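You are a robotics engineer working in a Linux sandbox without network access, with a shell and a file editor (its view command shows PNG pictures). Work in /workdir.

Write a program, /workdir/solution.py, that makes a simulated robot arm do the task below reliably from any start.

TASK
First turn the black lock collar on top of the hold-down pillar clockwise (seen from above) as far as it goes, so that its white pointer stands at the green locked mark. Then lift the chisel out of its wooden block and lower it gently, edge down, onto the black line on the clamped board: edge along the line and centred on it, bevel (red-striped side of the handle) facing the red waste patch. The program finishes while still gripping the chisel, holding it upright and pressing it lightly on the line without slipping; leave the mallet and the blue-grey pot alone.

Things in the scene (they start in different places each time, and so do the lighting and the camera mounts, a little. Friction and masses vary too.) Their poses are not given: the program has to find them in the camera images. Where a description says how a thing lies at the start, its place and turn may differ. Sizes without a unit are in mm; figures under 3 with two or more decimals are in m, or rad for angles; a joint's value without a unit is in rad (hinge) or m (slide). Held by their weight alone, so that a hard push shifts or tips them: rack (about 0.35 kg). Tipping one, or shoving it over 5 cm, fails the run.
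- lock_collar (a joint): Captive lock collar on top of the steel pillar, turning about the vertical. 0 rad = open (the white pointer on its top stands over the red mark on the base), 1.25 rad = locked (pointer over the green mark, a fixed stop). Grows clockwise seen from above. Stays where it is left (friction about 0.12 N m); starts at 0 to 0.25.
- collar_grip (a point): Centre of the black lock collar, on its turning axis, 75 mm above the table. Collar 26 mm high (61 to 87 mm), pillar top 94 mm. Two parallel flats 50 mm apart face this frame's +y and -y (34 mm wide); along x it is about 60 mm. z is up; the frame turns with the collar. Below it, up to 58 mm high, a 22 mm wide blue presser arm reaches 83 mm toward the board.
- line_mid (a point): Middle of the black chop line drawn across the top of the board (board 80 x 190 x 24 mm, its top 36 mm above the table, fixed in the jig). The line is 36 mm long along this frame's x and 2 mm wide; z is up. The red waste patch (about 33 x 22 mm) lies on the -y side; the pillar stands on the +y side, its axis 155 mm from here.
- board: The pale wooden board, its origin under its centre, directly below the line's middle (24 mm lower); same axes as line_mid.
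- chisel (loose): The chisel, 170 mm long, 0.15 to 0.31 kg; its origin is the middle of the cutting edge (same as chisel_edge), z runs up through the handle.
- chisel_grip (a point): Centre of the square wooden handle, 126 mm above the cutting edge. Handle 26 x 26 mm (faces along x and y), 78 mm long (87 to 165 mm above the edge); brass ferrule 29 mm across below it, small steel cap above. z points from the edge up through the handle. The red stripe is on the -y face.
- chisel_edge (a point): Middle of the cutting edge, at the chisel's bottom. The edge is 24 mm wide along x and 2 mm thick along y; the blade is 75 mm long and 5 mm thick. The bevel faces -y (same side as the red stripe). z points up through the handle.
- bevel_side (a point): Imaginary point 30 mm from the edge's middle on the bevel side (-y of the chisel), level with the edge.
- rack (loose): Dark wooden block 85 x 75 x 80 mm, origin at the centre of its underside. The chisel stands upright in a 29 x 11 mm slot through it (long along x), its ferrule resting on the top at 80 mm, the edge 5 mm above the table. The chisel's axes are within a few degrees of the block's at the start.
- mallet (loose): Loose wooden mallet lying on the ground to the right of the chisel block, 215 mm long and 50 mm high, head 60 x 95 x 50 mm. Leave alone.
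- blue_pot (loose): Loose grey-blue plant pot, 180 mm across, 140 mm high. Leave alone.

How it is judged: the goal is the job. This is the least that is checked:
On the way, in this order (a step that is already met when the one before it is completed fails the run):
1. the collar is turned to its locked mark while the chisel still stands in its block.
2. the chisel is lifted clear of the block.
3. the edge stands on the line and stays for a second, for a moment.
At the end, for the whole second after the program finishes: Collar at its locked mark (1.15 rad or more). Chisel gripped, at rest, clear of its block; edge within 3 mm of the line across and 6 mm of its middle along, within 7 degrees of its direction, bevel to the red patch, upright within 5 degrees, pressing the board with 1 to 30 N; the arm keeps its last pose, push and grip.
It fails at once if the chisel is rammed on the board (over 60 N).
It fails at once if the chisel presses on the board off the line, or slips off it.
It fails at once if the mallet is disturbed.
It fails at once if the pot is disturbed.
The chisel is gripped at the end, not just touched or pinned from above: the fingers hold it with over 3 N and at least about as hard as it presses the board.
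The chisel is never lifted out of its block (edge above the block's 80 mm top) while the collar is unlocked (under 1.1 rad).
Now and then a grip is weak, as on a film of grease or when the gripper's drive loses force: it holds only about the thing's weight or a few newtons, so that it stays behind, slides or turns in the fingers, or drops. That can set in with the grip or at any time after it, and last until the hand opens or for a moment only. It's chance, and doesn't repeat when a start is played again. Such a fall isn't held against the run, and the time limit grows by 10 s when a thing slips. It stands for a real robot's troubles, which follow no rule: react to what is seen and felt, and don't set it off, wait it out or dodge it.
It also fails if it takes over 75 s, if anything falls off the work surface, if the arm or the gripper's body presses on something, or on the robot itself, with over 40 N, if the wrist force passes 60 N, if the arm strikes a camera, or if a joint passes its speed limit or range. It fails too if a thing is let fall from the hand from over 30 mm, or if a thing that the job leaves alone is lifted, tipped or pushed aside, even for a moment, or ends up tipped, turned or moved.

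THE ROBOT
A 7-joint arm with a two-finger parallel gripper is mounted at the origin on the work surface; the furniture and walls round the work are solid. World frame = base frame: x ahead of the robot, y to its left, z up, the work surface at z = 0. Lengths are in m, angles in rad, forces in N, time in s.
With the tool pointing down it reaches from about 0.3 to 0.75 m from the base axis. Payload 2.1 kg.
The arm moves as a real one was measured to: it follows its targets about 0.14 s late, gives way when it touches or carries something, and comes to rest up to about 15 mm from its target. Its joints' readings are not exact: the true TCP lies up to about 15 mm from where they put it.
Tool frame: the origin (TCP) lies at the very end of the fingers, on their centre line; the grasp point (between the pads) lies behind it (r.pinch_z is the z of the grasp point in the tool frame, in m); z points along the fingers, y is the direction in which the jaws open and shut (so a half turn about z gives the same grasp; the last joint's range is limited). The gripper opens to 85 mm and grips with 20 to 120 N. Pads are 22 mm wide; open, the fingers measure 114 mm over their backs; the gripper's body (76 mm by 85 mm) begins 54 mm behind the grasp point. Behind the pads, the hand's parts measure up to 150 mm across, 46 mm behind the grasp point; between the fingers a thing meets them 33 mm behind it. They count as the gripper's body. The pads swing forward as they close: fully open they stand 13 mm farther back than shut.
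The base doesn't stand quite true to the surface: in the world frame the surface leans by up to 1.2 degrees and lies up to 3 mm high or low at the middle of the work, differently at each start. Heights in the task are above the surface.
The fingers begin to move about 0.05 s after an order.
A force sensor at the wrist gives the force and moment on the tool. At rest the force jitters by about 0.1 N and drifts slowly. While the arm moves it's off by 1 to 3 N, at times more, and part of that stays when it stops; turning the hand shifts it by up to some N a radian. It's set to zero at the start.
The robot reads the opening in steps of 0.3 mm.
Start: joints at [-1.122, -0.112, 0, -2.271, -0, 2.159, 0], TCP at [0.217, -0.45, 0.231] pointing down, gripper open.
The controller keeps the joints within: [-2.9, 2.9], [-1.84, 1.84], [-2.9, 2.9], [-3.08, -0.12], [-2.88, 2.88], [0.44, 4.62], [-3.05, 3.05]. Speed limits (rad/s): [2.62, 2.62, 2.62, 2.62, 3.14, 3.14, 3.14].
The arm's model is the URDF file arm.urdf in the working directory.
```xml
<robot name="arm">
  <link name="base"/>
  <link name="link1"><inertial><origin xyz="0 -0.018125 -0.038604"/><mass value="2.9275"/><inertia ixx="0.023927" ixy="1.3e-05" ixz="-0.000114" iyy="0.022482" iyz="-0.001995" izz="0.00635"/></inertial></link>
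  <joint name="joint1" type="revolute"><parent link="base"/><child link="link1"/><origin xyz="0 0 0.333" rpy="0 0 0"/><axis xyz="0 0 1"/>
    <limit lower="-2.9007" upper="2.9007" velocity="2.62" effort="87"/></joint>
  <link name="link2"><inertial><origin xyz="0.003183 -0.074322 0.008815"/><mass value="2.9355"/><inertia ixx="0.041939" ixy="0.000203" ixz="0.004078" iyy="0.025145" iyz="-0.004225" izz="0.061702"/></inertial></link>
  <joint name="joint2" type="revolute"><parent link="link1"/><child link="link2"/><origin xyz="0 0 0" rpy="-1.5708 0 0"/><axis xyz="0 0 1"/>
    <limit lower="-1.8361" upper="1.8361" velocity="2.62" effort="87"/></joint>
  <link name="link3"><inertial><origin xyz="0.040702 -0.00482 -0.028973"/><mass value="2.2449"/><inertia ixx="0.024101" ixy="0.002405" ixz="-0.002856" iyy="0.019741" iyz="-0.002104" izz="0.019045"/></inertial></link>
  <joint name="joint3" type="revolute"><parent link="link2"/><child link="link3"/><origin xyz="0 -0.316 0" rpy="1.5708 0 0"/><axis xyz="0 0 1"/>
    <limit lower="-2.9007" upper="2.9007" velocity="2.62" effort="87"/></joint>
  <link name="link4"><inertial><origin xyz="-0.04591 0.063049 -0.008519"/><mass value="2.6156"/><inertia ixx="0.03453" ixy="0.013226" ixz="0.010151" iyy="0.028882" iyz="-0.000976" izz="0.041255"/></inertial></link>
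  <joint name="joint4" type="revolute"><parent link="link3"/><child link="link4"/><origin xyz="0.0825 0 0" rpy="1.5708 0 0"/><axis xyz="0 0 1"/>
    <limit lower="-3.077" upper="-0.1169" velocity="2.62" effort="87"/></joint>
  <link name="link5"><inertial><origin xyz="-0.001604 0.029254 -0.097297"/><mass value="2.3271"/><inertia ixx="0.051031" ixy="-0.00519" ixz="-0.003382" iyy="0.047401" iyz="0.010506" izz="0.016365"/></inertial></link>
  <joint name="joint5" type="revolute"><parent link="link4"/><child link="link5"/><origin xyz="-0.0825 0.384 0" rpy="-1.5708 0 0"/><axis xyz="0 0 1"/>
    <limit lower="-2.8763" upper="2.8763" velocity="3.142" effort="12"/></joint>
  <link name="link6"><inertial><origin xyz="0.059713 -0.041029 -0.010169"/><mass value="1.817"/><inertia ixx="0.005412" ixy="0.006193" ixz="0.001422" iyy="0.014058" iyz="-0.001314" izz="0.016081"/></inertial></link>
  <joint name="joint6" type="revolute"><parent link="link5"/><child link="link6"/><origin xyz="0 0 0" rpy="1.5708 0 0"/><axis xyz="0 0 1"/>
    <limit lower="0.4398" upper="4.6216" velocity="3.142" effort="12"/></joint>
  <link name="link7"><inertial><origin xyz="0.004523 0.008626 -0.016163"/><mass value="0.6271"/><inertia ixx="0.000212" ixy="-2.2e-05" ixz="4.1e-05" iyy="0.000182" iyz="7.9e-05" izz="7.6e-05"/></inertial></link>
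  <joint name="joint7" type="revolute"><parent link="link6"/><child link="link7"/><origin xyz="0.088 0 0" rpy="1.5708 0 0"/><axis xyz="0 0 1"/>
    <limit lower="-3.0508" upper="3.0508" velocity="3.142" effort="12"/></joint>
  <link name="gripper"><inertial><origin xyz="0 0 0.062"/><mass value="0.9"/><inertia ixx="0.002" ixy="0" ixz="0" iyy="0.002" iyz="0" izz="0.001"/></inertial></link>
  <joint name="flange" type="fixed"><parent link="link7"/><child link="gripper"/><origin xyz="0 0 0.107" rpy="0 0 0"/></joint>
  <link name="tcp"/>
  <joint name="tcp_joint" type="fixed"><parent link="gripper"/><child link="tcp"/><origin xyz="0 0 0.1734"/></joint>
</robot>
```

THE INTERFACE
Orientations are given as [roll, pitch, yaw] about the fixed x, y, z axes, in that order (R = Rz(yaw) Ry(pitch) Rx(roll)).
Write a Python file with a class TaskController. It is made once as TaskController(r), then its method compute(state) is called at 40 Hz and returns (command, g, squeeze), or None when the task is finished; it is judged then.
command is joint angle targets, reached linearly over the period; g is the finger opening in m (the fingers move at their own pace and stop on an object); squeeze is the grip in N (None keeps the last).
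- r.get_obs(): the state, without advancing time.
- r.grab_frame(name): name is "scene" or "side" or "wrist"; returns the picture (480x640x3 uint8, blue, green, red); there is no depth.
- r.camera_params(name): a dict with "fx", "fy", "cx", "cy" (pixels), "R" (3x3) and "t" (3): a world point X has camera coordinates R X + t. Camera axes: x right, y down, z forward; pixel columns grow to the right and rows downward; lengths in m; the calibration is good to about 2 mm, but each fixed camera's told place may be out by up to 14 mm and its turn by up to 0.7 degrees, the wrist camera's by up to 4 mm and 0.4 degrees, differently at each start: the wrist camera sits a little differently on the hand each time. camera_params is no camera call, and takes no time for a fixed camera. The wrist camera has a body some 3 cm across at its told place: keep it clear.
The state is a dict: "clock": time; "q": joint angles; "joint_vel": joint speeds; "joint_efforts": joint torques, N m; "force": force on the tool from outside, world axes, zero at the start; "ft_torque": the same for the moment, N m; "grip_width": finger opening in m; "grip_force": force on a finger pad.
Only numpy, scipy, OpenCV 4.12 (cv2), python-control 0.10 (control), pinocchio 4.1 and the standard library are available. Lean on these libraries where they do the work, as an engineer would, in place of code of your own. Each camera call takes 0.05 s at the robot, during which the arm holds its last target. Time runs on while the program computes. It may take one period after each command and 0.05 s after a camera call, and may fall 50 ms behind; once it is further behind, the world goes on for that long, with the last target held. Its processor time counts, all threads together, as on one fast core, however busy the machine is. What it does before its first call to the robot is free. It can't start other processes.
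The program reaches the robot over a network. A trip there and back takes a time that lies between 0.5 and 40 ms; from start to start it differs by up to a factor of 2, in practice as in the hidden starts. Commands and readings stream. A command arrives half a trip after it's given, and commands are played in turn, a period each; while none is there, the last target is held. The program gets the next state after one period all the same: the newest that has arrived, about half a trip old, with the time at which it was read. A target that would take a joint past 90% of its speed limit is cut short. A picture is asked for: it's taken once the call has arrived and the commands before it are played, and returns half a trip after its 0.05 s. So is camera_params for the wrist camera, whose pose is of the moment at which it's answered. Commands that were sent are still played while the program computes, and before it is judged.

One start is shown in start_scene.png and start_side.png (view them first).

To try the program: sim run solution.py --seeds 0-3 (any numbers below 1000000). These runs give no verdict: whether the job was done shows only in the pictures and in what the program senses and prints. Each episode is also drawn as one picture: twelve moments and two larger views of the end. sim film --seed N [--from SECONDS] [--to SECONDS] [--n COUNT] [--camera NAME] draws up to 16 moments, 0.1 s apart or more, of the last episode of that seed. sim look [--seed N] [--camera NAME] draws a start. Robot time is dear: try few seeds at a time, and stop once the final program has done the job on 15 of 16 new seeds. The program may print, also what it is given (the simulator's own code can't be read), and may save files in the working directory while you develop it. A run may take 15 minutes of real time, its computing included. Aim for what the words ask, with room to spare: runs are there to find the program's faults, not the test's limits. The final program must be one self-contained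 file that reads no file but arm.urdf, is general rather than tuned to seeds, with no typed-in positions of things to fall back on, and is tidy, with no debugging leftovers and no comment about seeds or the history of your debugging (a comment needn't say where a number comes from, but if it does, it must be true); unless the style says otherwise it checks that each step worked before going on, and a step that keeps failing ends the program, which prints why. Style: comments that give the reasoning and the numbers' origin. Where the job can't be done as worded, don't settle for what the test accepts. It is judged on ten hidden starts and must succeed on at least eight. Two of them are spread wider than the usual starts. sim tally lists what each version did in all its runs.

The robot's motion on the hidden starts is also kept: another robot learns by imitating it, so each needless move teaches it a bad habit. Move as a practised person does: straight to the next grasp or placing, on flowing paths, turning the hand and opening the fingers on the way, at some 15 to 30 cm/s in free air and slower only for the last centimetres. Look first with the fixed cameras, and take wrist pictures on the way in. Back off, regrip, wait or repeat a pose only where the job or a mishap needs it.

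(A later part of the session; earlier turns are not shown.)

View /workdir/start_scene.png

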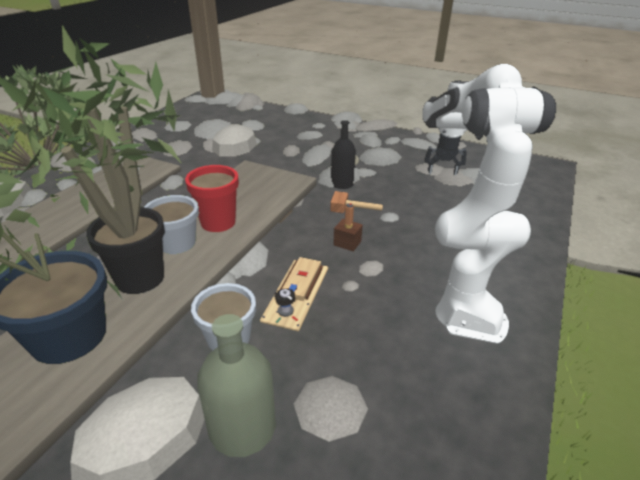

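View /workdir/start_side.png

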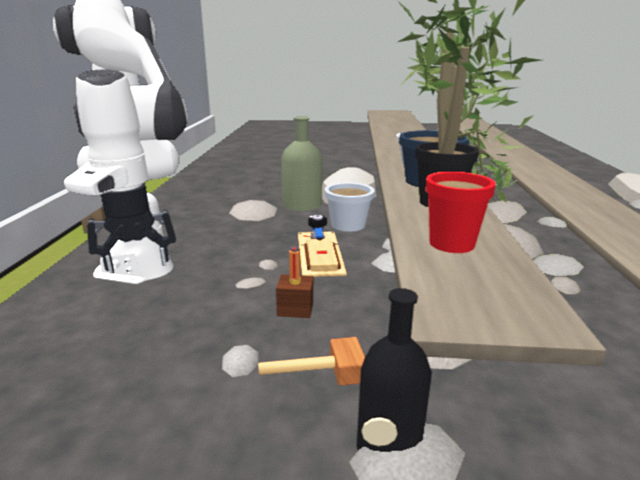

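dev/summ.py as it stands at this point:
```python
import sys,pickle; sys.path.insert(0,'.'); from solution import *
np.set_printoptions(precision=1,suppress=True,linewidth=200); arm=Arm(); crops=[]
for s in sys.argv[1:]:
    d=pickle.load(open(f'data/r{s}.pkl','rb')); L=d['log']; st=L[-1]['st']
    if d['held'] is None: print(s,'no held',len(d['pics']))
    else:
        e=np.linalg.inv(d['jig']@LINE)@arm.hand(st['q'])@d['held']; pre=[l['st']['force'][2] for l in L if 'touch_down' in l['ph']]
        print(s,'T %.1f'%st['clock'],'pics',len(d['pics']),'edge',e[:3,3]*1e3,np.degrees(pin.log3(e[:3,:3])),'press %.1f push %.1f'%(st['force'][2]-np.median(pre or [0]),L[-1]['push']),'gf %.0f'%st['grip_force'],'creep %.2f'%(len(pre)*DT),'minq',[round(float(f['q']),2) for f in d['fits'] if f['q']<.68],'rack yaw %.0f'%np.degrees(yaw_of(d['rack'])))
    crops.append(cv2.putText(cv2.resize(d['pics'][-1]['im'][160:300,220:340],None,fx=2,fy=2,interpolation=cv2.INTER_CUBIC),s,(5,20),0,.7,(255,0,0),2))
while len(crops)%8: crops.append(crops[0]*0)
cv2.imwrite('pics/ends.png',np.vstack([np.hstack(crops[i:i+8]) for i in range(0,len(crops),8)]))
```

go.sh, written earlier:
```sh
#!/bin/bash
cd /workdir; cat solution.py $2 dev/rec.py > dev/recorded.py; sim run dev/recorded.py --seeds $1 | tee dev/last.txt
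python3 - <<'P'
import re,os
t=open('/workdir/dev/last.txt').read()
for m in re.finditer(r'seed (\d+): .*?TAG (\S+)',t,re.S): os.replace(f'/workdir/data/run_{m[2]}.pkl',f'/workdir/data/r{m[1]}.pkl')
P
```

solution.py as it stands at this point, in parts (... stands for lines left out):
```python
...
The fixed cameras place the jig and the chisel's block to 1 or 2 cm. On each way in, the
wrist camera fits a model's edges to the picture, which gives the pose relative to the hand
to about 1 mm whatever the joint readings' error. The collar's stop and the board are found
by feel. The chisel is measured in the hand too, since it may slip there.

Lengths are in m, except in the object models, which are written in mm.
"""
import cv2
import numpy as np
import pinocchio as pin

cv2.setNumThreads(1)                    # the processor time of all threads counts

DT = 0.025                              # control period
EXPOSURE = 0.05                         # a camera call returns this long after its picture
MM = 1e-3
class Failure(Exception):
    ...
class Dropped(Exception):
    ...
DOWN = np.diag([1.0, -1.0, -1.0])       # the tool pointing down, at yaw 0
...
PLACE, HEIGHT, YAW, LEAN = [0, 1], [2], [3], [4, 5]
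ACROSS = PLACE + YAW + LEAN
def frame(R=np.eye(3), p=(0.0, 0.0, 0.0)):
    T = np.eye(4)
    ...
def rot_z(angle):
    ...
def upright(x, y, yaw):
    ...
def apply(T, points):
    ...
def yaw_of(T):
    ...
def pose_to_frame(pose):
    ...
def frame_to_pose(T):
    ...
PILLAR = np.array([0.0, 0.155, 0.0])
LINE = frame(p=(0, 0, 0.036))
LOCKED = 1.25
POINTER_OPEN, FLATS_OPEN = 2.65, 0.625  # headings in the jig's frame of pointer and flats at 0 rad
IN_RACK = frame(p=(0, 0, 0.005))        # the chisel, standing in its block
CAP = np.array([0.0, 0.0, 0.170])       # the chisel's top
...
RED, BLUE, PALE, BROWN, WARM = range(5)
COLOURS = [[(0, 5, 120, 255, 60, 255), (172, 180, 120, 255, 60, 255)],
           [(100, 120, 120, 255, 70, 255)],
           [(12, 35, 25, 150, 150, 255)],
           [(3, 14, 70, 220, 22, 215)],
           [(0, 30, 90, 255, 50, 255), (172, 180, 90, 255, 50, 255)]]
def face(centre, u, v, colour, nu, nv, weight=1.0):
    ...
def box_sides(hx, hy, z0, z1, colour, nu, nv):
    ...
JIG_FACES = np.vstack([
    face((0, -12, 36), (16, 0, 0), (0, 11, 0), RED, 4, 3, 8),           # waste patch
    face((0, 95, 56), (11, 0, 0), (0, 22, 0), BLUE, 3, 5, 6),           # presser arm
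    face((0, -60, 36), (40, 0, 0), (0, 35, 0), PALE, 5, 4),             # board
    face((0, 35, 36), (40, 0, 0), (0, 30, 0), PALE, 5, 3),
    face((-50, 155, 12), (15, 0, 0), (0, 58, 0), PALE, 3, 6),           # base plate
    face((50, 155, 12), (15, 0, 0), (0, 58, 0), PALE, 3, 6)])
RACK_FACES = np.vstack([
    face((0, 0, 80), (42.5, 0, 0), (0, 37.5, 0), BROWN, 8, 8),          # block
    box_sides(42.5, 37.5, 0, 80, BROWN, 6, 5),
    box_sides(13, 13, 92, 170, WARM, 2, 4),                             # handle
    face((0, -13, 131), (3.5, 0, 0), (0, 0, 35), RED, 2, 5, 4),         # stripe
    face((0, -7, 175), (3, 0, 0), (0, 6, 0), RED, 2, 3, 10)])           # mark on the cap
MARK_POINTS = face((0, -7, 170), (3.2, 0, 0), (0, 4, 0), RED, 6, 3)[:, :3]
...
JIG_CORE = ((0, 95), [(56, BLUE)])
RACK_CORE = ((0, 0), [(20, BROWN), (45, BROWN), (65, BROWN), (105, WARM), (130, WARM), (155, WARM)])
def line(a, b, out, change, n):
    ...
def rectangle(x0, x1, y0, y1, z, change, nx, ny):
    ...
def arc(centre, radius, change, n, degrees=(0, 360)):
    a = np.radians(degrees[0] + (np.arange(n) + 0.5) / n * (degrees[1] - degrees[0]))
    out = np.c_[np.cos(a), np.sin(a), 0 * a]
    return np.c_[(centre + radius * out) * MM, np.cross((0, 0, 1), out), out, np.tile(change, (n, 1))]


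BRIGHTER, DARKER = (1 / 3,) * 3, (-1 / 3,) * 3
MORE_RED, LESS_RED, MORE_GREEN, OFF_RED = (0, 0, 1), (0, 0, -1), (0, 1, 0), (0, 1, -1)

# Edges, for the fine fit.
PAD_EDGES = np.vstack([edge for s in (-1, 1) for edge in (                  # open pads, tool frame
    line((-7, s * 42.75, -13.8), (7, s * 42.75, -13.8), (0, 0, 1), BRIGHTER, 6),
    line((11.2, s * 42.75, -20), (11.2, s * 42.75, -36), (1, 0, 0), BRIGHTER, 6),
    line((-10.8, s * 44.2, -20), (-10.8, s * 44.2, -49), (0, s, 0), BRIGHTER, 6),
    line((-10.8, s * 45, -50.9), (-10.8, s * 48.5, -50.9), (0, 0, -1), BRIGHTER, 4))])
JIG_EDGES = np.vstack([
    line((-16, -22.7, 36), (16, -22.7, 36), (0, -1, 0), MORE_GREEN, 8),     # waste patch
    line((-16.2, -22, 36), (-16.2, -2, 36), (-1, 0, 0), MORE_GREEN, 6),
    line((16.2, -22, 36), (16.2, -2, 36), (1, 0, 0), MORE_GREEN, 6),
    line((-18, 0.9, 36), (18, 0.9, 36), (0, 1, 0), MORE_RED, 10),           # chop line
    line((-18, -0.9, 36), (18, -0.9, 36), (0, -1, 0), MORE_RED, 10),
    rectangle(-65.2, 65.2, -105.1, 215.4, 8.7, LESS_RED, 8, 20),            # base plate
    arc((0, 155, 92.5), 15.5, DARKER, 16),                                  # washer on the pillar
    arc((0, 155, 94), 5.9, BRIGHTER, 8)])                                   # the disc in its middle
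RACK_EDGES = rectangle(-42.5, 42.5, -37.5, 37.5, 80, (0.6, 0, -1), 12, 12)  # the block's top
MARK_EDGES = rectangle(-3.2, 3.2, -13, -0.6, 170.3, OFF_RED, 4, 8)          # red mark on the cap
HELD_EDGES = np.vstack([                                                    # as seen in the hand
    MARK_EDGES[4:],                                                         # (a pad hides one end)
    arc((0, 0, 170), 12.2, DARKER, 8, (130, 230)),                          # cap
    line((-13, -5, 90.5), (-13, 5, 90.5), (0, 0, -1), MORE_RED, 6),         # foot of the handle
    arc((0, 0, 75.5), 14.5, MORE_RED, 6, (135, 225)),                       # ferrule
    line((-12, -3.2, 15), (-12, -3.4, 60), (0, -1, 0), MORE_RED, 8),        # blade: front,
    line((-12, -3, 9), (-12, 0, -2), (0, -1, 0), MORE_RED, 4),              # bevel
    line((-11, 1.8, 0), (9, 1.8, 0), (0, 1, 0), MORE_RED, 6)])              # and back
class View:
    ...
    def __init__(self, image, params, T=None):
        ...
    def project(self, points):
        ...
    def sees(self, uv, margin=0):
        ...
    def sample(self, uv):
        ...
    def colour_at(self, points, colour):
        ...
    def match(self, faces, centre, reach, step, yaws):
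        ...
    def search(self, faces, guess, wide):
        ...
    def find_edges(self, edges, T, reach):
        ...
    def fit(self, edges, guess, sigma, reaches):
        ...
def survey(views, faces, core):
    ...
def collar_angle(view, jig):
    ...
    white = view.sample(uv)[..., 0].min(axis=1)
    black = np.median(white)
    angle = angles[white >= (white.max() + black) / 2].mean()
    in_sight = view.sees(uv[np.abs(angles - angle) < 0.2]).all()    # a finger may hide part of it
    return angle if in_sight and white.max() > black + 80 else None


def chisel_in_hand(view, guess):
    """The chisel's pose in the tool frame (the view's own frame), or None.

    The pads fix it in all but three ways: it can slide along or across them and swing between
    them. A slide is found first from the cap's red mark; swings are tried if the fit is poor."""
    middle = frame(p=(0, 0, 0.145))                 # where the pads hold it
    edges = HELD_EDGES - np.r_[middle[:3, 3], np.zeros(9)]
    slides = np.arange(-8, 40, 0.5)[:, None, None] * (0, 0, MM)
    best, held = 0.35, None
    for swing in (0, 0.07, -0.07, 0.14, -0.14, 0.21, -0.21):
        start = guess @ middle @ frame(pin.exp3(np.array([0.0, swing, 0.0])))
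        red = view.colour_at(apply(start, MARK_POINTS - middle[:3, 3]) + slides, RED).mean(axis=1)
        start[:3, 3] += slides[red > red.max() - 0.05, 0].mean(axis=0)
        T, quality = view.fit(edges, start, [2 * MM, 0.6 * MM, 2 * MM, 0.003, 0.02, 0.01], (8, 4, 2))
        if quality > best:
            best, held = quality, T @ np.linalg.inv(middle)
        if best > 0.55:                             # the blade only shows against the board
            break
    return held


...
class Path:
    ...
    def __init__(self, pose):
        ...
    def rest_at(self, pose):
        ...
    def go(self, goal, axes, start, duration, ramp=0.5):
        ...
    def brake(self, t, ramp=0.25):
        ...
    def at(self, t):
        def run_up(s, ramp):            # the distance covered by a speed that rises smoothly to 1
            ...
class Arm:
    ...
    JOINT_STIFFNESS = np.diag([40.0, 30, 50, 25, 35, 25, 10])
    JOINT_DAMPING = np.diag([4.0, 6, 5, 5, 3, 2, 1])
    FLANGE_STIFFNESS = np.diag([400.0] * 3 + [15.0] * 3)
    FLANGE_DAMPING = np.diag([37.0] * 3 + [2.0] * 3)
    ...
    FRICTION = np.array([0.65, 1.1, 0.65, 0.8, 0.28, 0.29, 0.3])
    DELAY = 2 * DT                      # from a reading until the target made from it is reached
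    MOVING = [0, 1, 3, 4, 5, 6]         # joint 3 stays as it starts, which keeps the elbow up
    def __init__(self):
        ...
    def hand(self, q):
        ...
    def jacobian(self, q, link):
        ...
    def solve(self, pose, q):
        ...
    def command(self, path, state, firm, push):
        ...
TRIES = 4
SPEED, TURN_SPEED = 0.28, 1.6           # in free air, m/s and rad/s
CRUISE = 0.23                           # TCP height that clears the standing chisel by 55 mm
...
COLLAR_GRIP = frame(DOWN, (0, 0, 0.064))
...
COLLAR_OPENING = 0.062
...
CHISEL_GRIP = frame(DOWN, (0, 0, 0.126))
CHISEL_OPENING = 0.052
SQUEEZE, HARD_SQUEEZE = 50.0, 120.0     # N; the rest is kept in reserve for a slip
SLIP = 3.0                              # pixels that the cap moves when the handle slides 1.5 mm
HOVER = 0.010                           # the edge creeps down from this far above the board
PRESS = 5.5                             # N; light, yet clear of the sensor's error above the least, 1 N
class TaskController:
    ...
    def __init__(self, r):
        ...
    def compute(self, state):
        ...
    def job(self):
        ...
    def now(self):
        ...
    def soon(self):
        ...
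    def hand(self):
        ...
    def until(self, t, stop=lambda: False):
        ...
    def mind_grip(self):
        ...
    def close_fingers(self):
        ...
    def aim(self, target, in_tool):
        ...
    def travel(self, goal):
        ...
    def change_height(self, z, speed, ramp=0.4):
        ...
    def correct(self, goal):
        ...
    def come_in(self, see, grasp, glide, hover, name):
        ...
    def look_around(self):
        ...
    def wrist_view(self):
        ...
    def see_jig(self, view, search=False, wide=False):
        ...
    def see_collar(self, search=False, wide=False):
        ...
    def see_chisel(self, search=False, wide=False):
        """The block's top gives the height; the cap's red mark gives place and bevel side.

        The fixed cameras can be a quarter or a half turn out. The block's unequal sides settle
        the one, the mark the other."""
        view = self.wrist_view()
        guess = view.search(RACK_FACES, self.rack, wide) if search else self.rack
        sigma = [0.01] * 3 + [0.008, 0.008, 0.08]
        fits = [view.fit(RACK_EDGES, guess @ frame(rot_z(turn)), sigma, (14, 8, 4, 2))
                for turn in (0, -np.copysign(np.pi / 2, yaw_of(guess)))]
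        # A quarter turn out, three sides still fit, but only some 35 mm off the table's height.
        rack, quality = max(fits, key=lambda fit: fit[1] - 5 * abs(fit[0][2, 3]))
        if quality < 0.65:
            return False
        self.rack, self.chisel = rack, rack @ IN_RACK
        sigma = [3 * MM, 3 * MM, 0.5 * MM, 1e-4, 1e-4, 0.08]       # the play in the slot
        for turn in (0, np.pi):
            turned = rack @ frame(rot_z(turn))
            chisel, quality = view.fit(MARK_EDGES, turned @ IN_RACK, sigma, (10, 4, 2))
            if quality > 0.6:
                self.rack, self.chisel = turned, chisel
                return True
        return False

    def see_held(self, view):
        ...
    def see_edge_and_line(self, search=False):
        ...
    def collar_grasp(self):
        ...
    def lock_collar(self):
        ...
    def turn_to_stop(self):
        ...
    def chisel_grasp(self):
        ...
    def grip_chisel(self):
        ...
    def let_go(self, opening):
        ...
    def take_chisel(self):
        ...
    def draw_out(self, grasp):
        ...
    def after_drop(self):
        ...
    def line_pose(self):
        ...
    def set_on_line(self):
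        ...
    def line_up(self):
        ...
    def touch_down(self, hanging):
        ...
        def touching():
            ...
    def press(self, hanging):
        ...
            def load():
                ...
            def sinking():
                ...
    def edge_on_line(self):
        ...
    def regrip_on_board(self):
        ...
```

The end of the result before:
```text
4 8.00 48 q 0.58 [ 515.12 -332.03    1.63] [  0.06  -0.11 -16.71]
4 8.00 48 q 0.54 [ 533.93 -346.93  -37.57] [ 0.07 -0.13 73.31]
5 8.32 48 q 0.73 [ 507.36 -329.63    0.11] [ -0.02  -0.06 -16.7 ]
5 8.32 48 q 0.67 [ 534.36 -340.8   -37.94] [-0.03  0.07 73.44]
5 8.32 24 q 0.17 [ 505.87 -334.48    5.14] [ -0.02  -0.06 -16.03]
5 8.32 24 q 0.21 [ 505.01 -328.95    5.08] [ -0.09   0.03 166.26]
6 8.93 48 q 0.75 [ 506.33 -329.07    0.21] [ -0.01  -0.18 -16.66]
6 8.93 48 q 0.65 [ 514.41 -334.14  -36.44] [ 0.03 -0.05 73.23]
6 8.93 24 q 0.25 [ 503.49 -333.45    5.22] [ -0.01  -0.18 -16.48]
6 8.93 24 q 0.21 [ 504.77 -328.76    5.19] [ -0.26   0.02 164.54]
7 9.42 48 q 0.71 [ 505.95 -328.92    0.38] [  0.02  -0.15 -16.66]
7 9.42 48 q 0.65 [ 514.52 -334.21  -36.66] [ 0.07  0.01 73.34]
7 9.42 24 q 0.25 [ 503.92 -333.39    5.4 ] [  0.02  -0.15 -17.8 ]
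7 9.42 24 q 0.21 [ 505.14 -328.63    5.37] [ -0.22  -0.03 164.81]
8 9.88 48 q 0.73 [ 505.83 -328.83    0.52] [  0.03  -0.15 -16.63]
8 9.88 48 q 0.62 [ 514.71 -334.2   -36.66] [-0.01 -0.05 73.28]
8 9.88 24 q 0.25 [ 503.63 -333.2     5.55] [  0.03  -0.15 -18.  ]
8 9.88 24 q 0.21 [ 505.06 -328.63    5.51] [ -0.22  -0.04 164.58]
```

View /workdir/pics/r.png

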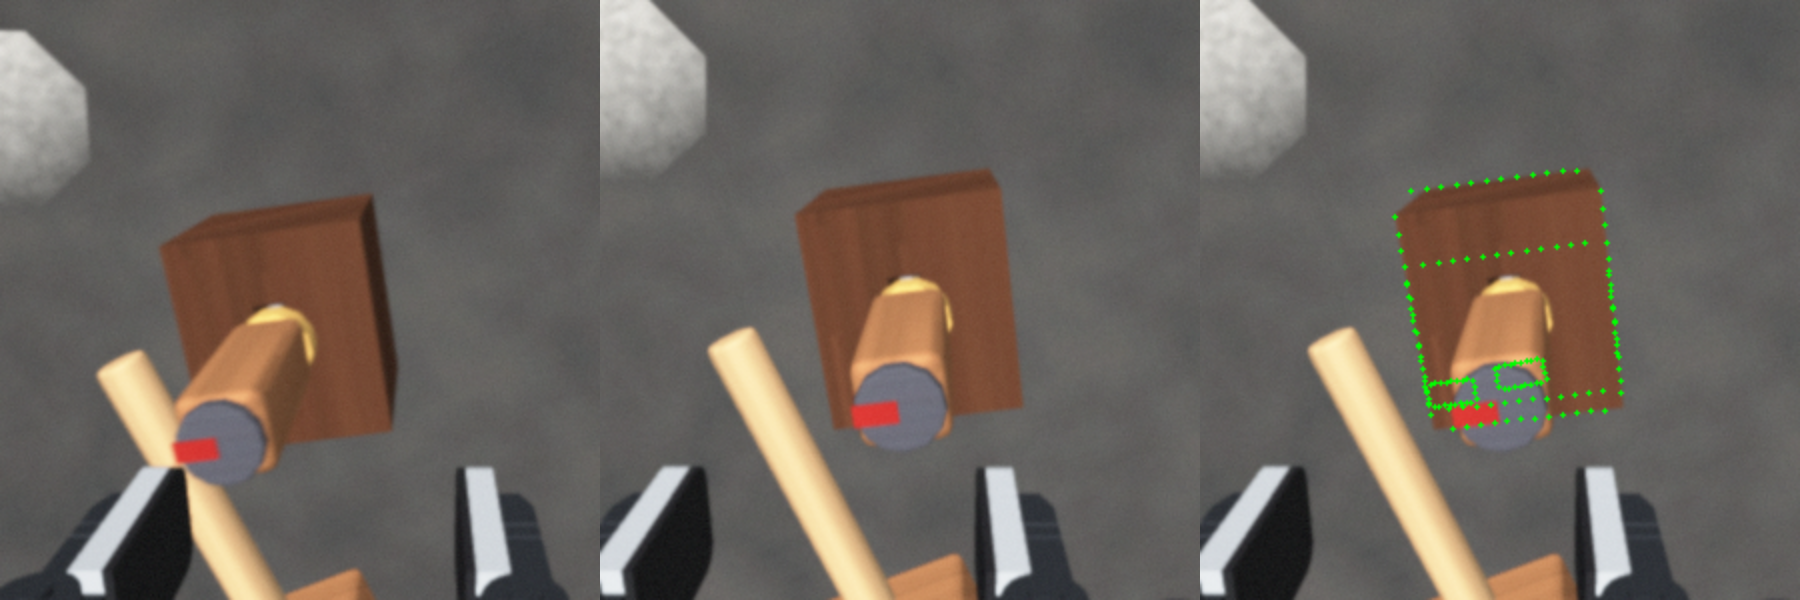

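```bash
cd /workdir; python3 - <<'E'
s=open('solution.py').read()
def rep(a,b):
    global s
    assert s.count(a)==1,(s.count(a),a); s=s.replace(a,b)
rep("RACK_EDGES = rectangle(-42.5, 42.5, -37.5, 37.5, 80, (0.6, 0, -1), 12, 12)  # the block's top\n",
"RACK_TOP, RACK_FOOT = (rectangle(-42.5, 42.5, -37.5, 37.5, z, OFF_BROWN, 12, 12) for z in (80, 0))\n")
rep("MORE_RED, LESS_RED, MORE_GREEN, OFF_RED = (0, 0, 1), (0, 0, -1), (0, 1, 0), (0, 1, -1)","MORE_RED, LESS_RED, MORE_GREEN = (0, 0, 1), (0, 0, -1), (0, 1, 0)\nOFF_RED, OFF_BROWN = (0, 1, -1), (1, 0, -1)")
rep('''def chisel_in_hand(view, guess):''','''def fit_rack(view, guess):
    """Fit the block's outline: the foot of each side that faces the camera, the top of the others.

    Its inner edges come and go with the light. In the picture's logarithm, red minus blue is the
    same on a lit face and a shaded one, so that only the outline is left."""
    log_view = copy.copy(view)
    log_view.image = cv2.LUT(view.image, 60 * np.log(np.arange(256, dtype=np.float32) + 5))
    eye = np.linalg.inv(view.T @ guess)[:3, 3]
    facing = np.sum((eye - RACK_TOP[:, :3]) * RACK_TOP[:, 6:9], axis=1) > 0
    outline = np.where(facing[:, None], RACK_FOOT, RACK_TOP)
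    return log_view.fit(outline, guess, [0.01] * 3 + [0.008, 0.008, 0.08], (14, 8, 4, 2))


def chisel_in_hand(view, guess):''')
rep('import cv2\n','import copy\n\nimport cv2\n')
rep('''        sigma = [0.01] * 3 + [0.008, 0.008, 0.08]
        fits = [view.fit(RACK_EDGES, guess @ frame(rot_z(turn)), sigma, (14, 8, 4, 2))
                for turn in (0, -np.copysign(np.pi / 2, yaw_of(guess)))]
''','''        quarter = -np.copysign(np.pi / 2, yaw_of(guess))
        fits = [fit_rack(view, guess @ frame(rot_z(turn))) for turn in (0, quarter)]
''')
rep("The block's top gives the height","The block's size gives the height")
open('solution.py','w').write(s)
E
cat > dev/t5.py <<'E'
import sys,pickle,glob; sys.path.insert(0,'.'); from solution import *
np.set_printoptions(precision=1,suppress=True,linewidth=200)
for fn in sorted(glob.glob('data/r[0-9]*.pkl')):
    d=pickle.load(open(fn,'rb')); done=set(); o=[]
    for f in [f for f in d['fits'] if len(f['edges'])==48]:
        if f['pic'] in done or len(done)>1: continue
        done.add(f['pic']); v=View(d['pics'][f['pic']]['im'],d['lens'],f['VT']); v.hidden=[(-1e9,205,305),(345,1e9,305)]
        g=v.search(RACK_FACES,f['guess'],False); T,q=fit_rack(v,g); T2,q2=fit_rack(v,g@frame(rot_z(np.pi/2))); C,qm=v.fit(MARK_EDGES,T@IN_RACK,[3*MM,3*MM,.5*MM,1e-4,1e-4,.08],(10,4,2))
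        o.append('q %.2f (quarter %.2f z%4.0f) mark %.2f d %s'%(q,q2,T2[2,3]*1e3,qm,str((T-f['T'])[:3,3]*1e3).ljust(18)))
    print(fn[5:-4].ljust(5),*o)
E
OMP_NUM_THREADS=1 python3 dev/t5.py
```

```text
r0    q 0.83 (quarter 0.73 z -33) mark 1.00 d [ 1.2 -0.8 -2.5]   q 0.85 (quarter 0.75 z -37) mark 1.00 d [ 1.  -0.2 -1. ]  
r1    q 0.83 (quarter 0.29 z -29) mark 1.00 d [ 0.1 -0.9 -1.4]   q 0.85 (quarter 0.75 z -35) mark 1.00 d [-0.2  0.4 -0.1]  
r10   q 0.83 (quarter 0.21 z  -1) mark 1.00 d [ 0.2 -1.4 -2.3]   q 0.85 (quarter 0.31 z -19) mark 1.00 d [ 0.3 -0.2 -0.6]  
r100  q 0.69 (quarter 0.58 z  28) mark 0.62 d [ 2.3 -2.4 -5.2]   q 0.85 (quarter 0.75 z -38) mark 1.00 d [ 0.   0.  -0.3]  
r101  q 0.79 (quarter 0.31 z  12) mark 1.00 d [ 3.6 -0.2 -7.6]   q 0.85 (quarter 0.79 z -34) mark 1.00 d [ 1.1  1.3 -1.2]  
r102  q 0.92 (quarter 0.40 z  -4) mark 1.00 d [ 0.7  0.5 -0.7]   q 0.85 (quarter 0.75 z -43) mark 1.00 d [ 0.6  0.7 -0.6]  
r103  q 0.83 (quarter 0.73 z -39) mark 1.00 d [ 2.  -1.8 -5. ]   q 0.85 (quarter 0.75 z -40) mark 1.00 d [ 1.1 -0.6 -1.6]  
r104  q 0.81 (quarter 0.79 z -35) mark 1.00 d [ 0.4  0.  -0.6]   q 0.85 (quarter 0.75 z -41) mark 1.00 d [ 0.4 -0.  -0.5]  
r105  q 0.88 (quarter 0.25 z -13) mark 1.00 d [-0.1  0.4  0.8]   q 0.85 (quarter 0.79 z -34) mark 1.00 d [ 0.2  0.3 -1. ]  
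r106  q 0.83 (quarter 0.77 z -41) mark 1.00 d [ 1.4 -0.7 -1.2]   q 0.85 (quarter 0.79 z -41) mark 1.00 d [ 0.8 -0.2 -1. ]  
r107  q 0.85 (quarter 0.54 z  -8) mark 1.00 d [ 0.8 -0.9 -1. ]   q 0.94 (quarter 0.77 z -38) mark 1.00 d [ 0.4 -0.3 -1.2]  
r11   q 0.77 (quarter 0.62 z  31) mark 0.50 d [ 5.  -2.9 -5.3]   q 0.85 (quarter 0.81 z -37) mark 1.00 d [ 0.5  0.5 -0.8]  
r2    q 0.90 (quarter 0.71 z -37) mark 0.00 d [ 1.4 -1.5 -3. ]   q 0.83 (quarter 0.75 z -42) mark 1.00 d [ 0.9 -0.6 -1. ]  
r200  q 0.81 (quarter 0.79 z -28) mark 0.75 d [  3.4  -4.9 -11.3] q 0.85 (quarter 0.77 z -34) mark 1.00 d [ 1.2 -1.5 -1.6]  
r201  q 0.90 (quarter 0.23 z  -5) mark 1.00 d [ 0.7 -0.8 -1.7]   q 0.92 (quarter 0.52 z -22) mark 1.00 d [ 0.9  0.6 -0.9]  
r202  q 0.83 (quarter 0.73 z -39) mark 1.00 d [ 1.1 -1.5 -3.1]   q 0.85 (quarter 0.79 z -40) mark 1.00 d [ 0.9 -0.4 -0.9]  
r203  q 0.96 (quarter 0.19 z   1) mark 0.96 d [ 1.3 -1.5 -0.4]   q 0.85 (quarter 0.79 z -34) mark 1.00 d [ 0.2  0.2 -0.5]  
r204  q 0.83 (quarter 0.54 z  15) mark 1.00 d [ 1.6  0.1 -3.4]   q 0.85 (quarter 0.81 z -38) mark 1.00 d [ 1.1  0.4 -1. ]  
r205  q 0.81 (quarter 0.73 z -37) mark 1.00 d [ 1.1 -1.8 -3.8]   q 0.92 (quarter 0.77 z -39) mark 1.00 d [ 8.1 -2.7 -0.7]  
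r206  q 0.81 (quarter 0.60 z  25) mark 0.83 d [ 2.8 -3.4 -7.3]   q 0.85 (quarter 0.54 z -17) mark 1.00 d [ 1.4 -0.3 -1.3]  
r207  q 0.88 (quarter 0.75 z -37) mark 1.00 d [ 0.6 -0.9 -2.3]   q 0.85 (quarter 0.75 z -34) mark 1.00 d [-0.   0.3 -0.4]  
r3    q 0.98 (quarter 0.44 z  -1) mark 1.00 d [ 2.2 -0.7 -5.3]   q 0.92 (quarter 0.79 z -43) mark 1.00 d [ 1.5  0.3 -1.6]  
r4    q 0.88 (quarter 0.52 z   5) mark 1.00 d [ 0.4 -0.1 -0.5]   q 0.83 (quarter 0.75 z -32) mark 1.00 d [-0.1  0.1 -0.1]  
r5    q 0.88 (quarter 0.75 z -41) mark 1.00 d [ 0.5 -0.6 -1.7]   q 0.94 (quarter 0.52 z -16) mark 1.00 d [ 0.2 -0.5 -1.1]  
r6    q 0.88 (quarter 0.25 z  21) mark 1.00 d [ 0.3 -0.3  0.4]   q 0.83 (quarter 0.77 z -34) mark 1.00 d [-0.2  0.3 -0.4]  
r7    q 0.85 (quarter 0.65 z  25) mark 1.00 d [ 2.2 -0.9 -3.8]   q 0.85 (quarter 0.79 z -39) mark 1.00 d [ 1.6 -0.5 -1.3]  
r8    q 0.83 (quarter 0.75 z -38) mark 1.00 d [ 0.9 -0.9 -1.5]   q 0.85 (quarter 0.75 z -38) mark 1.00 d [ 0.7 -0.5 -0.9]  
r9    q 0.90 (quarter 0.23 z   1) mark 1.00 d [ 0.8 -1.3 -1.7]   q 0.85 (quarter 0.75 z -37) mark 1.00 d [ 0.7 -0.5 -1.2]
```

```bash
cd /workdir; dev/go.sh 205 | grep -v -e TAG -e drawn -e printed; python3 dev/summ.py 205; awk 'length>112' solution.py; python3 -m pyflakes solution.py 2>&1 | head; sed -n '/^# -* the task/,$p' solution.py
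```

```text
seed 205: ran (15.9 s, 0.23 s of it while the program computed)
  peaks (forces smoothed over 0.04 s; joint_speed as a share of its limit): {'wrist_N': 15.28, 'joint_speed': 0.35}
    Done: the collar is locked and the chisel stands on the line.
1 run
205 T 14.5 pics 11 edge [ 1.  -0.7  0.7] [ 0.2 -0.9 -0.1] press 5.8 push 5.5 gf 50 creep 0.75 minq [0.5, 0.59, 0.59] rack yaw -17
# ------------------------------------------------------------------------------- the task
TRIES = 4
SPEED, TURN_SPEED = 0.28, 1.6           # in free air, m/s and rad/s
CRUISE = 0.23                           # TCP height that clears the standing chisel by 55 mm
# The fingertips stay above the presser arm (58 mm), which one of them sweeps over.
COLLAR_GRIP = frame(DOWN, (0, 0, 0.064))
# Only 6 mm a side wider than the flats: the pot may stand within the open hand's half width.
COLLAR_OPENING = 0.062
# As deep as the palm allows, less 8 mm: that leaves the most handle to slide on. The pads take
# the striped face and the back, so that they set the edge's place across the line.
CHISEL_GRIP = frame(DOWN, (0, 0, 0.126))
CHISEL_OPENING = 0.052
SQUEEZE, HARD_SQUEEZE = 50.0, 120.0     # N; the rest is kept in reserve for a slip
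SLIP = 3.0                              # pixels that the cap moves when the handle slides 1.5 mm
HOVER = 0.010                           # the edge creeps down from this far above the board
PRESS = 5.5                             # N; light, yet clear of the sensor's error above the least, 1 N


class TaskController:
    """The job is written as a generator that yields once for every control period."""

    def __init__(self, r):
        self.r = r
        self.arm = Arm()
        self.state = r.get_obs()
        self.path = Path(frame_to_pose(self.hand()))
        self.opening, self.squeeze = 0.085, SQUEEZE
        self.firm, self.push = True, 0.0
        self.lens = self.mount = None                   # the wrist camera, and tool to camera
        self.jig = self.rack = self.chisel = None       # poses in the world
        self.angle = 0.125                              # the collar's; mid-range until it is seen
        self.held = None                                # the chisel's pose in the tool frame
        self.grip_feel, self.feel_from, self.shaken = None, 0.0, False
        self.loads = []                                 # the vertical force, period by period
        self.script = self.job()

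    def compute(self, state):
        self.state = state
        self.loads.append(state["force"][2])
        try:
            next(self.script)
        except StopIteration:
            return None
        except Failure as reason:
            print("Stopped:", reason)
            return None
        return self.arm.command(self.path, self.state, self.firm, self.push), self.opening, self.squeeze

    def job(self):
        self.look_around()
        yield from self.lock_collar()
        for _ in range(TRIES):
            try:
                yield from self.take_chisel()
                yield from self.set_on_line()
                print("Done: the collar is locked and the chisel stands on the line.")
                return
            except Dropped:
                yield from self.after_drop()
        raise Failure("the chisel keeps sliding out of the fingers")

    # -- time and touch
    @property
    def now(self):
        return self.state["clock"]

    @property
    def soon(self):
        """The earliest time at which a new stroke can start without a jerk."""
        return self.now + Arm.DELAY

    def hand(self):
        return self.arm.hand(self.state["q"])

    def until(self, t, stop=lambda: False):
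        """Let the motion run to time t, or until stop() holds; returns whether it did."""
        while self.now < t:
            if stop():
                return True
            yield
            if self.held is not None:
                self.mind_grip()
        return False

    def mind_grip(self):
        """A sound grip reads steady to 2 N and one step of the opening. More than that means
        that the chisel moves in the fingers: grip hard, and have it looked at again."""
        feel = np.array([self.state["grip_width"], self.state["grip_force"]])
        if feel[0] < 0.010:
            raise Dropped
        if self.now < self.feel_from:
            self.grip_feel = feel
        elif np.any(np.abs(feel - self.grip_feel) > (0.5 * MM, 5.0)):
            self.squeeze, self.shaken, self.feel_from = HARD_SQUEEZE, True, self.now + 0.3

    def close_fingers(self):
        """Close until the opening has stood still for three periods, and return it."""
        self.opening, self.squeeze = 0.0, SQUEEZE
        yield from self.until(self.now + 0.15)
        widths, limit = [], self.now + 1.5
        while self.now < limit and (len(widths) < 3 or np.ptp(widths[-3:]) > 0.4 * MM):
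            widths.append(self.state["grip_width"])
            yield
        return widths[-1]

    # -- moves
    def aim(self, target, in_tool):
        """The hand pose that puts a frame fixed in the tool on a target.

        A change of lean under a degree isn't followed: it isn't needed, and the wrist's
        friction would leave the chisel's edge wandering."""
        pose = frame_to_pose(target @ np.linalg.inv(in_tool))
        if np.linalg.norm(pose[4:] - self.path.goal[4:]) < np.radians(1):
            pose[4:] = self.path.goal[4:]
            pose[:3] = target[:3, 3] - pose_to_frame(pose)[:3, :3] @ in_tool[:3, 3]
        return pose

    def travel(self, goal):
        """Move across, turning on the way. The turn ends first, or it would blur the pictures."""
        delta = goal - self.path.goal
        steady = max(np.linalg.norm(delta[:2]) / SPEED, abs(delta[3]) / TURN_SPEED + 0.15, 0.4)
        self.path.go(goal, YAW + LEAN, self.soon, steady + 0.25, 0.4)
        return self.path.go(goal, PLACE, self.soon, steady + 0.5)

    def change_height(self, z, speed, ramp=0.4):
        steady = max(abs(z - self.path.goal[2]) / speed, ramp / 2)
        return self.path.go(np.full(6, z), HEIGHT, self.soon, steady + ramp, ramp)

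    def correct(self, goal):
        """Blend in a sideways correction. Returns its size, a turn counting at 40 mm radius."""
        delta = goal - self.path.goal
        miss = np.linalg.norm(delta[:2]) + 0.04 * np.linalg.norm(delta[3:])
        self.path.go(goal, ACROSS, self.soon, 0.35 + 10 * miss)
        return miss

    def come_in(self, see, grasp, glide, hover, name):
        """Go to a grasp in one sweep, with a picture as the thing comes into view and another
        on the way down. The hand only waits, hover above the grasp, if the two disagree.

        glide is the height to which it may sink on the fixed cameras' word alone."""
        arrival = self.travel(grasp())
        self.path.go(np.minimum(self.path.goal, glide), HEIGHT, arrival - 0.9, 0.9)
        yield from self.until(arrival - 0.42)
        found = see(search=True)
        self.correct(grasp())
        down = self.change_height(grasp()[2] + hover + (0 if found else 0.02), 0.18)
        yield from self.until(max(down - 0.45, arrival - 0.1))
        for attempt in range(TRIES):
            found = see(search=not found, wide=attempt > 0)
            # A correction under 8 mm is all but over when the fingertips get down to the thing.
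            if self.correct(grasp()) < 0.008 and found:
                yield from self.until(self.change_height(grasp()[2], 0.12, 0.35) - 0.1)
                return
            yield from self.until(self.path.end)
        raise Failure(f"the wrist camera can't make out the {name}")

    # -- looking
    def look_around(self):
        views = [View(self.r.grab_frame(name), self.r.camera_params(name)) for name in ("scene", "side")]
        self.jig = survey(views, JIG_FACES, JIG_CORE)
        self.rack = survey(views, RACK_FACES, RACK_CORE)
        if self.jig is None or self.rack is None:
            raise Failure("the fixed cameras don't show both the jig and the chisel's block")
        self.chisel = self.rack @ IN_RACK
        # The wrist camera's told place is out by up to 4 mm; the open pads show by how much.
        self.lens = self.r.camera_params("wrist")
        told = frame(self.lens["R"], self.lens["t"]) @ self.hand()
        view = View(self.r.grab_frame("wrist"), self.lens, told)
        shift, quality = view.fit(PAD_EDGES, np.eye(4), [2 * MM] * 3 + [0.003] * 3, (18, 10, 6, 3, 2))
        self.mount = told @ shift if quality > 0.6 else told
        self.state = self.r.get_obs()

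    def wrist_view(self):
        """A wrist picture, placed by the joints at the moment at which it was taken."""
        before = self.state
        image = self.r.grab_frame("wrist")
        self.state = self.r.get_obs()
        share = 1 - EXPOSURE / max(self.now - before["clock"], EXPOSURE)
        hand = self.arm.hand(before["q"] + share * (self.state["q"] - before["q"]))
        view = View(image, self.lens, self.mount @ np.linalg.inv(hand))
        half = self.state["grip_width"] / 2
        left, right, tips, palm = view.project(apply(hand, np.array(
            [[0, half, -0.01], [0, -half, -0.01], [-0.011, 0, 0], [0, 0, -0.05]])))
        view.hidden = [(-np.inf, left[0], tips[1]), (right[0], np.inf, tips[1]), (-np.inf, np.inf, palm[1])]
        return view

    def see_jig(self, view, search=False, wide=False):
        guess = view.search(JIG_FACES, self.jig, wide) if search else self.jig
        jig, quality = view.fit(JIG_EDGES, guess, [0.01] * 3 + [0.015, 0.015, 0.05], (14, 8, 4, 2))
        if quality > 0.5:
            self.jig = jig
        return quality > 0.5

    def see_collar(self, search=False, wide=False):
        view = self.wrist_view()
        angle = collar_angle(view, self.jig) if self.see_jig(view, search, wide) else None
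        if angle is not None:
            self.angle = angle
        return angle is not None

    def see_chisel(self, search=False, wide=False):
        """The block's size gives the height; the cap's red mark gives place and bevel side.

        The fixed cameras can be a quarter or a half turn out. The block's unequal sides settle
        the one, the mark the other."""
        view = self.wrist_view()
        guess = view.search(RACK_FACES, self.rack, wide) if search else self.rack
        quarter = -np.copysign(np.pi / 2, yaw_of(guess))
        fits = [fit_rack(view, guess @ frame(rot_z(turn))) for turn in (0, quarter)]
        # A quarter turn out, three sides still fit, but only some 35 mm off the table's height.
        rack, quality = max(fits, key=lambda fit: fit[1] - 5 * abs(fit[0][2, 3]))
        if quality < 0.65:
            return False
        self.rack, self.chisel = rack, rack @ IN_RACK
        sigma = [3 * MM, 3 * MM, 0.5 * MM, 1e-4, 1e-4, 0.08]       # the play in the slot
        for turn in (0, np.pi):
            turned = rack @ frame(rot_z(turn))
            chisel, quality = view.fit(MARK_EDGES, turned @ IN_RACK, sigma, (10, 4, 2))
            if quality > 0.6:
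                self.rack, self.chisel = turned, chisel
                return True
        return False

    def see_held(self, view):
        """Measure the chisel in the hand. Returns how many pixels its cap has moved (inf if unseen)."""
        view = View(view.image, self.lens, self.mount)
        held = chisel_in_hand(view, np.linalg.inv(CHISEL_GRIP))
        self.shaken = False
        if held is None:
            return np.inf
        moved = np.linalg.norm(view.project(apply(held, CAP)) - view.project(apply(self.held, CAP)))
        self.held = held
        return moved

    def see_edge_and_line(self, search=False):
        """Both from one picture, so that the camera's own error cancels.

        Returns whether both were made out, and how far the chisel has moved in the hand."""
        view = self.wrist_view()
        moved = self.see_held(view)
        # The blade's outline must not be taken for the line's.
        u, v = View(view.image, self.lens, self.mount).project(apply(self.held, np.array([-0.012, 0, 0])))
        view.hidden.append((u - 14, u + 6, v - 2))
        return self.see_jig(view, search) and moved < np.inf, moved

    # -- step 1: lock the collar
    def collar_grasp(self):
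        return self.aim(self.jig @ frame(rot_z(FLATS_OPEN - self.angle), PILLAR), np.linalg.inv(COLLAR_GRIP))

    def lock_collar(self):
        self.opening = COLLAR_OPENING
        for _ in range(TRIES):
            # The glide stays 40 mm above the pot, the hover 25 mm above the pillar.
            yield from self.come_in(self.see_collar, self.collar_grasp, 0.18, 0.055, "collar")
            self.firm = False           # the pillar is rigid: let it centre the hand
            width = yield from self.close_fingers()
            at_stop = abs(width - 0.050) < 0.005 and (yield from self.turn_to_stop())
            self.path.rest_at(frame_to_pose(self.hand()))
            self.opening = COLLAR_OPENING
            yield from self.until(self.now + 0.6, lambda: self.state["grip_width"] > 0.056)
            self.firm = True
            # The pointer is checked on the way up; 0.4 s in, the fingertips clear the pillar.
            self.change_height(CRUISE, 0.25)
            start = self.now
            yield from self.until(start + 0.22)
            seen = self.see_collar()
            yield from self.until(start + 0.4)
            if seen and self.angle > LOCKED - (0.06 if at_stop else 0.03):
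                return
            print("The collar isn't seen at its mark; gripping it again.")
            yield from self.until(self.path.brake(self.soon))
        raise Failure("the collar doesn't reach its locked mark")

    def turn_to_stop(self):
        """Turn briskly to just short of the mark, then slowly until the stop is felt."""
        idle = self.state["ft_torque"][2]
        goal = self.path.goal.copy()
        turn = max(LOCKED - self.angle - 0.05, 0.0)
        goal[3] -= turn
        end = self.path.go(goal, YAW, self.soon, turn / 1.1 + 0.35, 0.35)
        goal[3] -= 0.25
        end = self.path.go(goal, YAW, max(end - 0.35, self.soon), 1.2, 0.35)
        # 0.6 N m is five times the collar's friction.
        return (yield from self.until(end, lambda: self.state["ft_torque"][2] - idle > 0.6))

    # -- step 2: take the chisel
    def chisel_grasp(self):
        return self.aim(self.chisel, np.linalg.inv(CHISEL_GRIP))

    def grip_chisel(self):
        """Close on the handle; returns whether it is felt and seen between the pads."""
        width = yield from self.close_fingers()
        self.held, self.feel_from = np.linalg.inv(CHISEL_GRIP), self.now + 0.15
        seen = self.see_held(self.wrist_view()) < np.inf
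        return seen and abs(width - 0.026) < 0.004 and self.state["grip_force"] > SQUEEZE / 2

    def let_go(self, opening):
        """Open the fingers round the standing chisel, which also ends a weak grip."""
        self.held, self.opening = None, opening
        yield from self.until(self.now + 0.8, lambda: self.state["grip_width"] > opening - MM)
        self.firm = True

    def take_chisel(self):
        self.opening = CHISEL_OPENING
        # The hover keeps the fingertips 20 mm above the cap.
        yield from self.come_in(self.see_chisel, self.chisel_grasp, CRUISE, 0.065, "chisel")
        grasp = self.path.goal.copy()
        for _ in range(TRIES):
            if (yield from self.grip_chisel()) and (yield from self.draw_out(grasp)):
                return
            print("The grip on the chisel doesn't hold; gripping again.")
            yield from self.let_go(CHISEL_OPENING)
            yield from self.until(self.change_height(grasp[2], 0.1, 0.25))
        raise Failure("the fingers can't get a firm hold of the chisel")

    def draw_out(self, grasp):
        """Lift straight up. The grip is checked while the slot would still catch the chisel;
        if it slips, it is set down again."""
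        gripped = apply(self.held, CAP)[2]
        self.change_height(grasp[2] + 0.105, 0.16)
        yield from self.until(self.now + 0.35, lambda: self.shaken)
        if not self.shaken and self.see_held(self.wrist_view()) < SLIP:
            # The edge leaves the slot after 75 mm; from 80 mm on, the hand may move sideways.
            slipping = yield from self.until(self.now + 0.1, lambda: self.shaken)
            if not slipping:
                yield from self.until(self.path.end, lambda: self.path.at(self.soon)[2] > grasp[2] + 0.08)
                return True
        yield from self.until(self.path.brake(self.soon, 0.15))
        self.see_held(self.wrist_view())
        slid = apply(self.held, CAP)[2] - gripped
        self.firm = False
        yield from self.until(self.change_height(grasp[2] + max(slid, 0.0) + MM, 0.08, 0.25))
        return False

    def after_drop(self):
        """Only a chisel that fell back into its slot can be taken again."""
        self.held, self.opening, self.firm, self.push = None, CHISEL_OPENING, True, 0.0
        yield from self.until(self.path.brake(self.soon))
        yield from self.until(self.change_height(max(CRUISE, self.path.goal[2]), 0.18))
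        if not self.see_chisel(search=True):
            raise Failure("the chisel slid out of the fingers and isn't in its block; "
                          "this program can't pick it up lying")
        print("The chisel fell back into its block; taking it again.")

    # -- step 3: stand it on the line
    def line_pose(self):
        return self.aim(self.jig @ LINE, self.held)

    def set_on_line(self):
        yield from self.until(self.travel(self.line_pose()) - 0.42)
        self.see_edge_and_line()
        self.correct(self.line_pose())
        for _ in range(TRIES):
            yield from self.line_up()
            hanging = np.median(self.loads[-30:])       # the wrist force with the chisel in the air
            yield from self.touch_down(hanging)
            if (yield from self.press(hanging)):
                return
            print("The edge isn't settled on the line; lifting it to try again.")
            self.path.rest_at(frame_to_pose(self.hand()))
            self.firm, self.push = True, 0.0
            yield from self.until(self.change_height(self.path.goal[2] + HOVER, 0.05, 0.25))
        raise Failure("the edge doesn't settle on the line")

    def line_up(self):
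        """Come down toward the hover height and check the aim before the edge is low."""
        found = True
        for _ in range(2 * TRIES):
            down = self.change_height(self.line_pose()[2] + HOVER, 0.12)
            if (yield from self.until(down - 0.35, lambda: self.shaken)):
                yield from self.until(self.path.brake(self.soon, 0.15))
            found, _ = self.see_edge_and_line(search=not found)
            goal = self.line_pose()
            gap = self.path.goal[2] - goal[2]       # under the edge, where this descent ends
            if gap < 0.003:                         # the chisel hangs lower than it did
                self.path.brake(self.soon, 0.15)
            # A correction under 5 mm is over well before the edge has crept down to the board.
            if self.correct(goal) < 0.005 and found and 0.003 <= gap < HOVER + 0.004:
                return
            yield from self.until(self.path.end - 0.2)
        raise Failure("the edge can't be lined up with the line")

    def touch_down(self, hanging):
        """Creep down until the board is felt, at most 5 mm past where it was seen."""
        board = self.line_pose()[2]

        def touching():
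            # The sensor is off by a few N in motion, so a light touch only counts near the board.
            near = self.hand()[2, 3] < board + 0.004
            return self.state["force"][2] - hanging > (2.5 if near else 5.0)

        yield from self.until(self.change_height(board - 0.005, 0.016, 0.2), touching)

    def press(self, hanging):
        """Lean on the edge and watch it for over a second. Returns whether it stands as asked.

        If the handle slides in the fingers, it is gripped anew where it stands."""
        for _ in range(TRIES):
            self.path.rest_at(frame_to_pose(self.hand()))
            self.firm, self.push = False, 1.0

            def load():
                return np.mean(self.loads[-3:]) - hanging

            def sinking():
                return self.hand()[2, 3] < self.path.goal[2] - 0.002

            # The joints' friction may take up part of the push, so more is added if it is missed.
            while self.push < (2 * PRESS if load() < PRESS - 1 else PRESS) and not sinking():
                self.push += 10 * DT
                yield from self.until(self.now + DT / 2)
            sank = yield from self.until(self.now + 1.2, sinking)
            found, moved = self.see_edge_and_line()
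            if not (SLIP < moved < np.inf or self.state["grip_force"] < SQUEEZE / 2):
                return found and not sank and 2 < load() < 15 and self.edge_on_line()
            print("The handle slid in the fingers; gripping it anew on the board.")
            yield from self.regrip_on_board()
        raise Failure("the chisel keeps sliding when it is pressed")

    def edge_on_line(self):
        """Checked to about two thirds of the task's limits, to allow for the camera's error."""
        edge = np.linalg.inv(self.jig @ LINE) @ self.hand() @ self.held
        return (abs(edge[0, 3]) < 0.004 and abs(edge[1, 3]) < 0.002 and abs(edge[2, 3]) < 0.004
                and abs(yaw_of(edge)) < np.radians(4.5) and edge[2, 2] > np.cos(np.radians(3.3)))

    def regrip_on_board(self):
        """The chisel stands on its 24 mm edge, and pads 5 mm away keep it from toppling."""
        edge = self.hand() @ self.held
        standing = self.jig @ LINE
        standing[:2, 3] = edge[:2, 3]
        self.path.rest_at(frame_to_pose(self.hand()))
        self.push = 0.0
        yield from self.let_go(0.036)
        goal = self.aim(standing, np.linalg.inv(CHISEL_GRIP))
        yield from self.until(self.path.go(goal, ACROSS + HEIGHT, self.soon, 0.45))
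        yield from self.grip_chisel()
```

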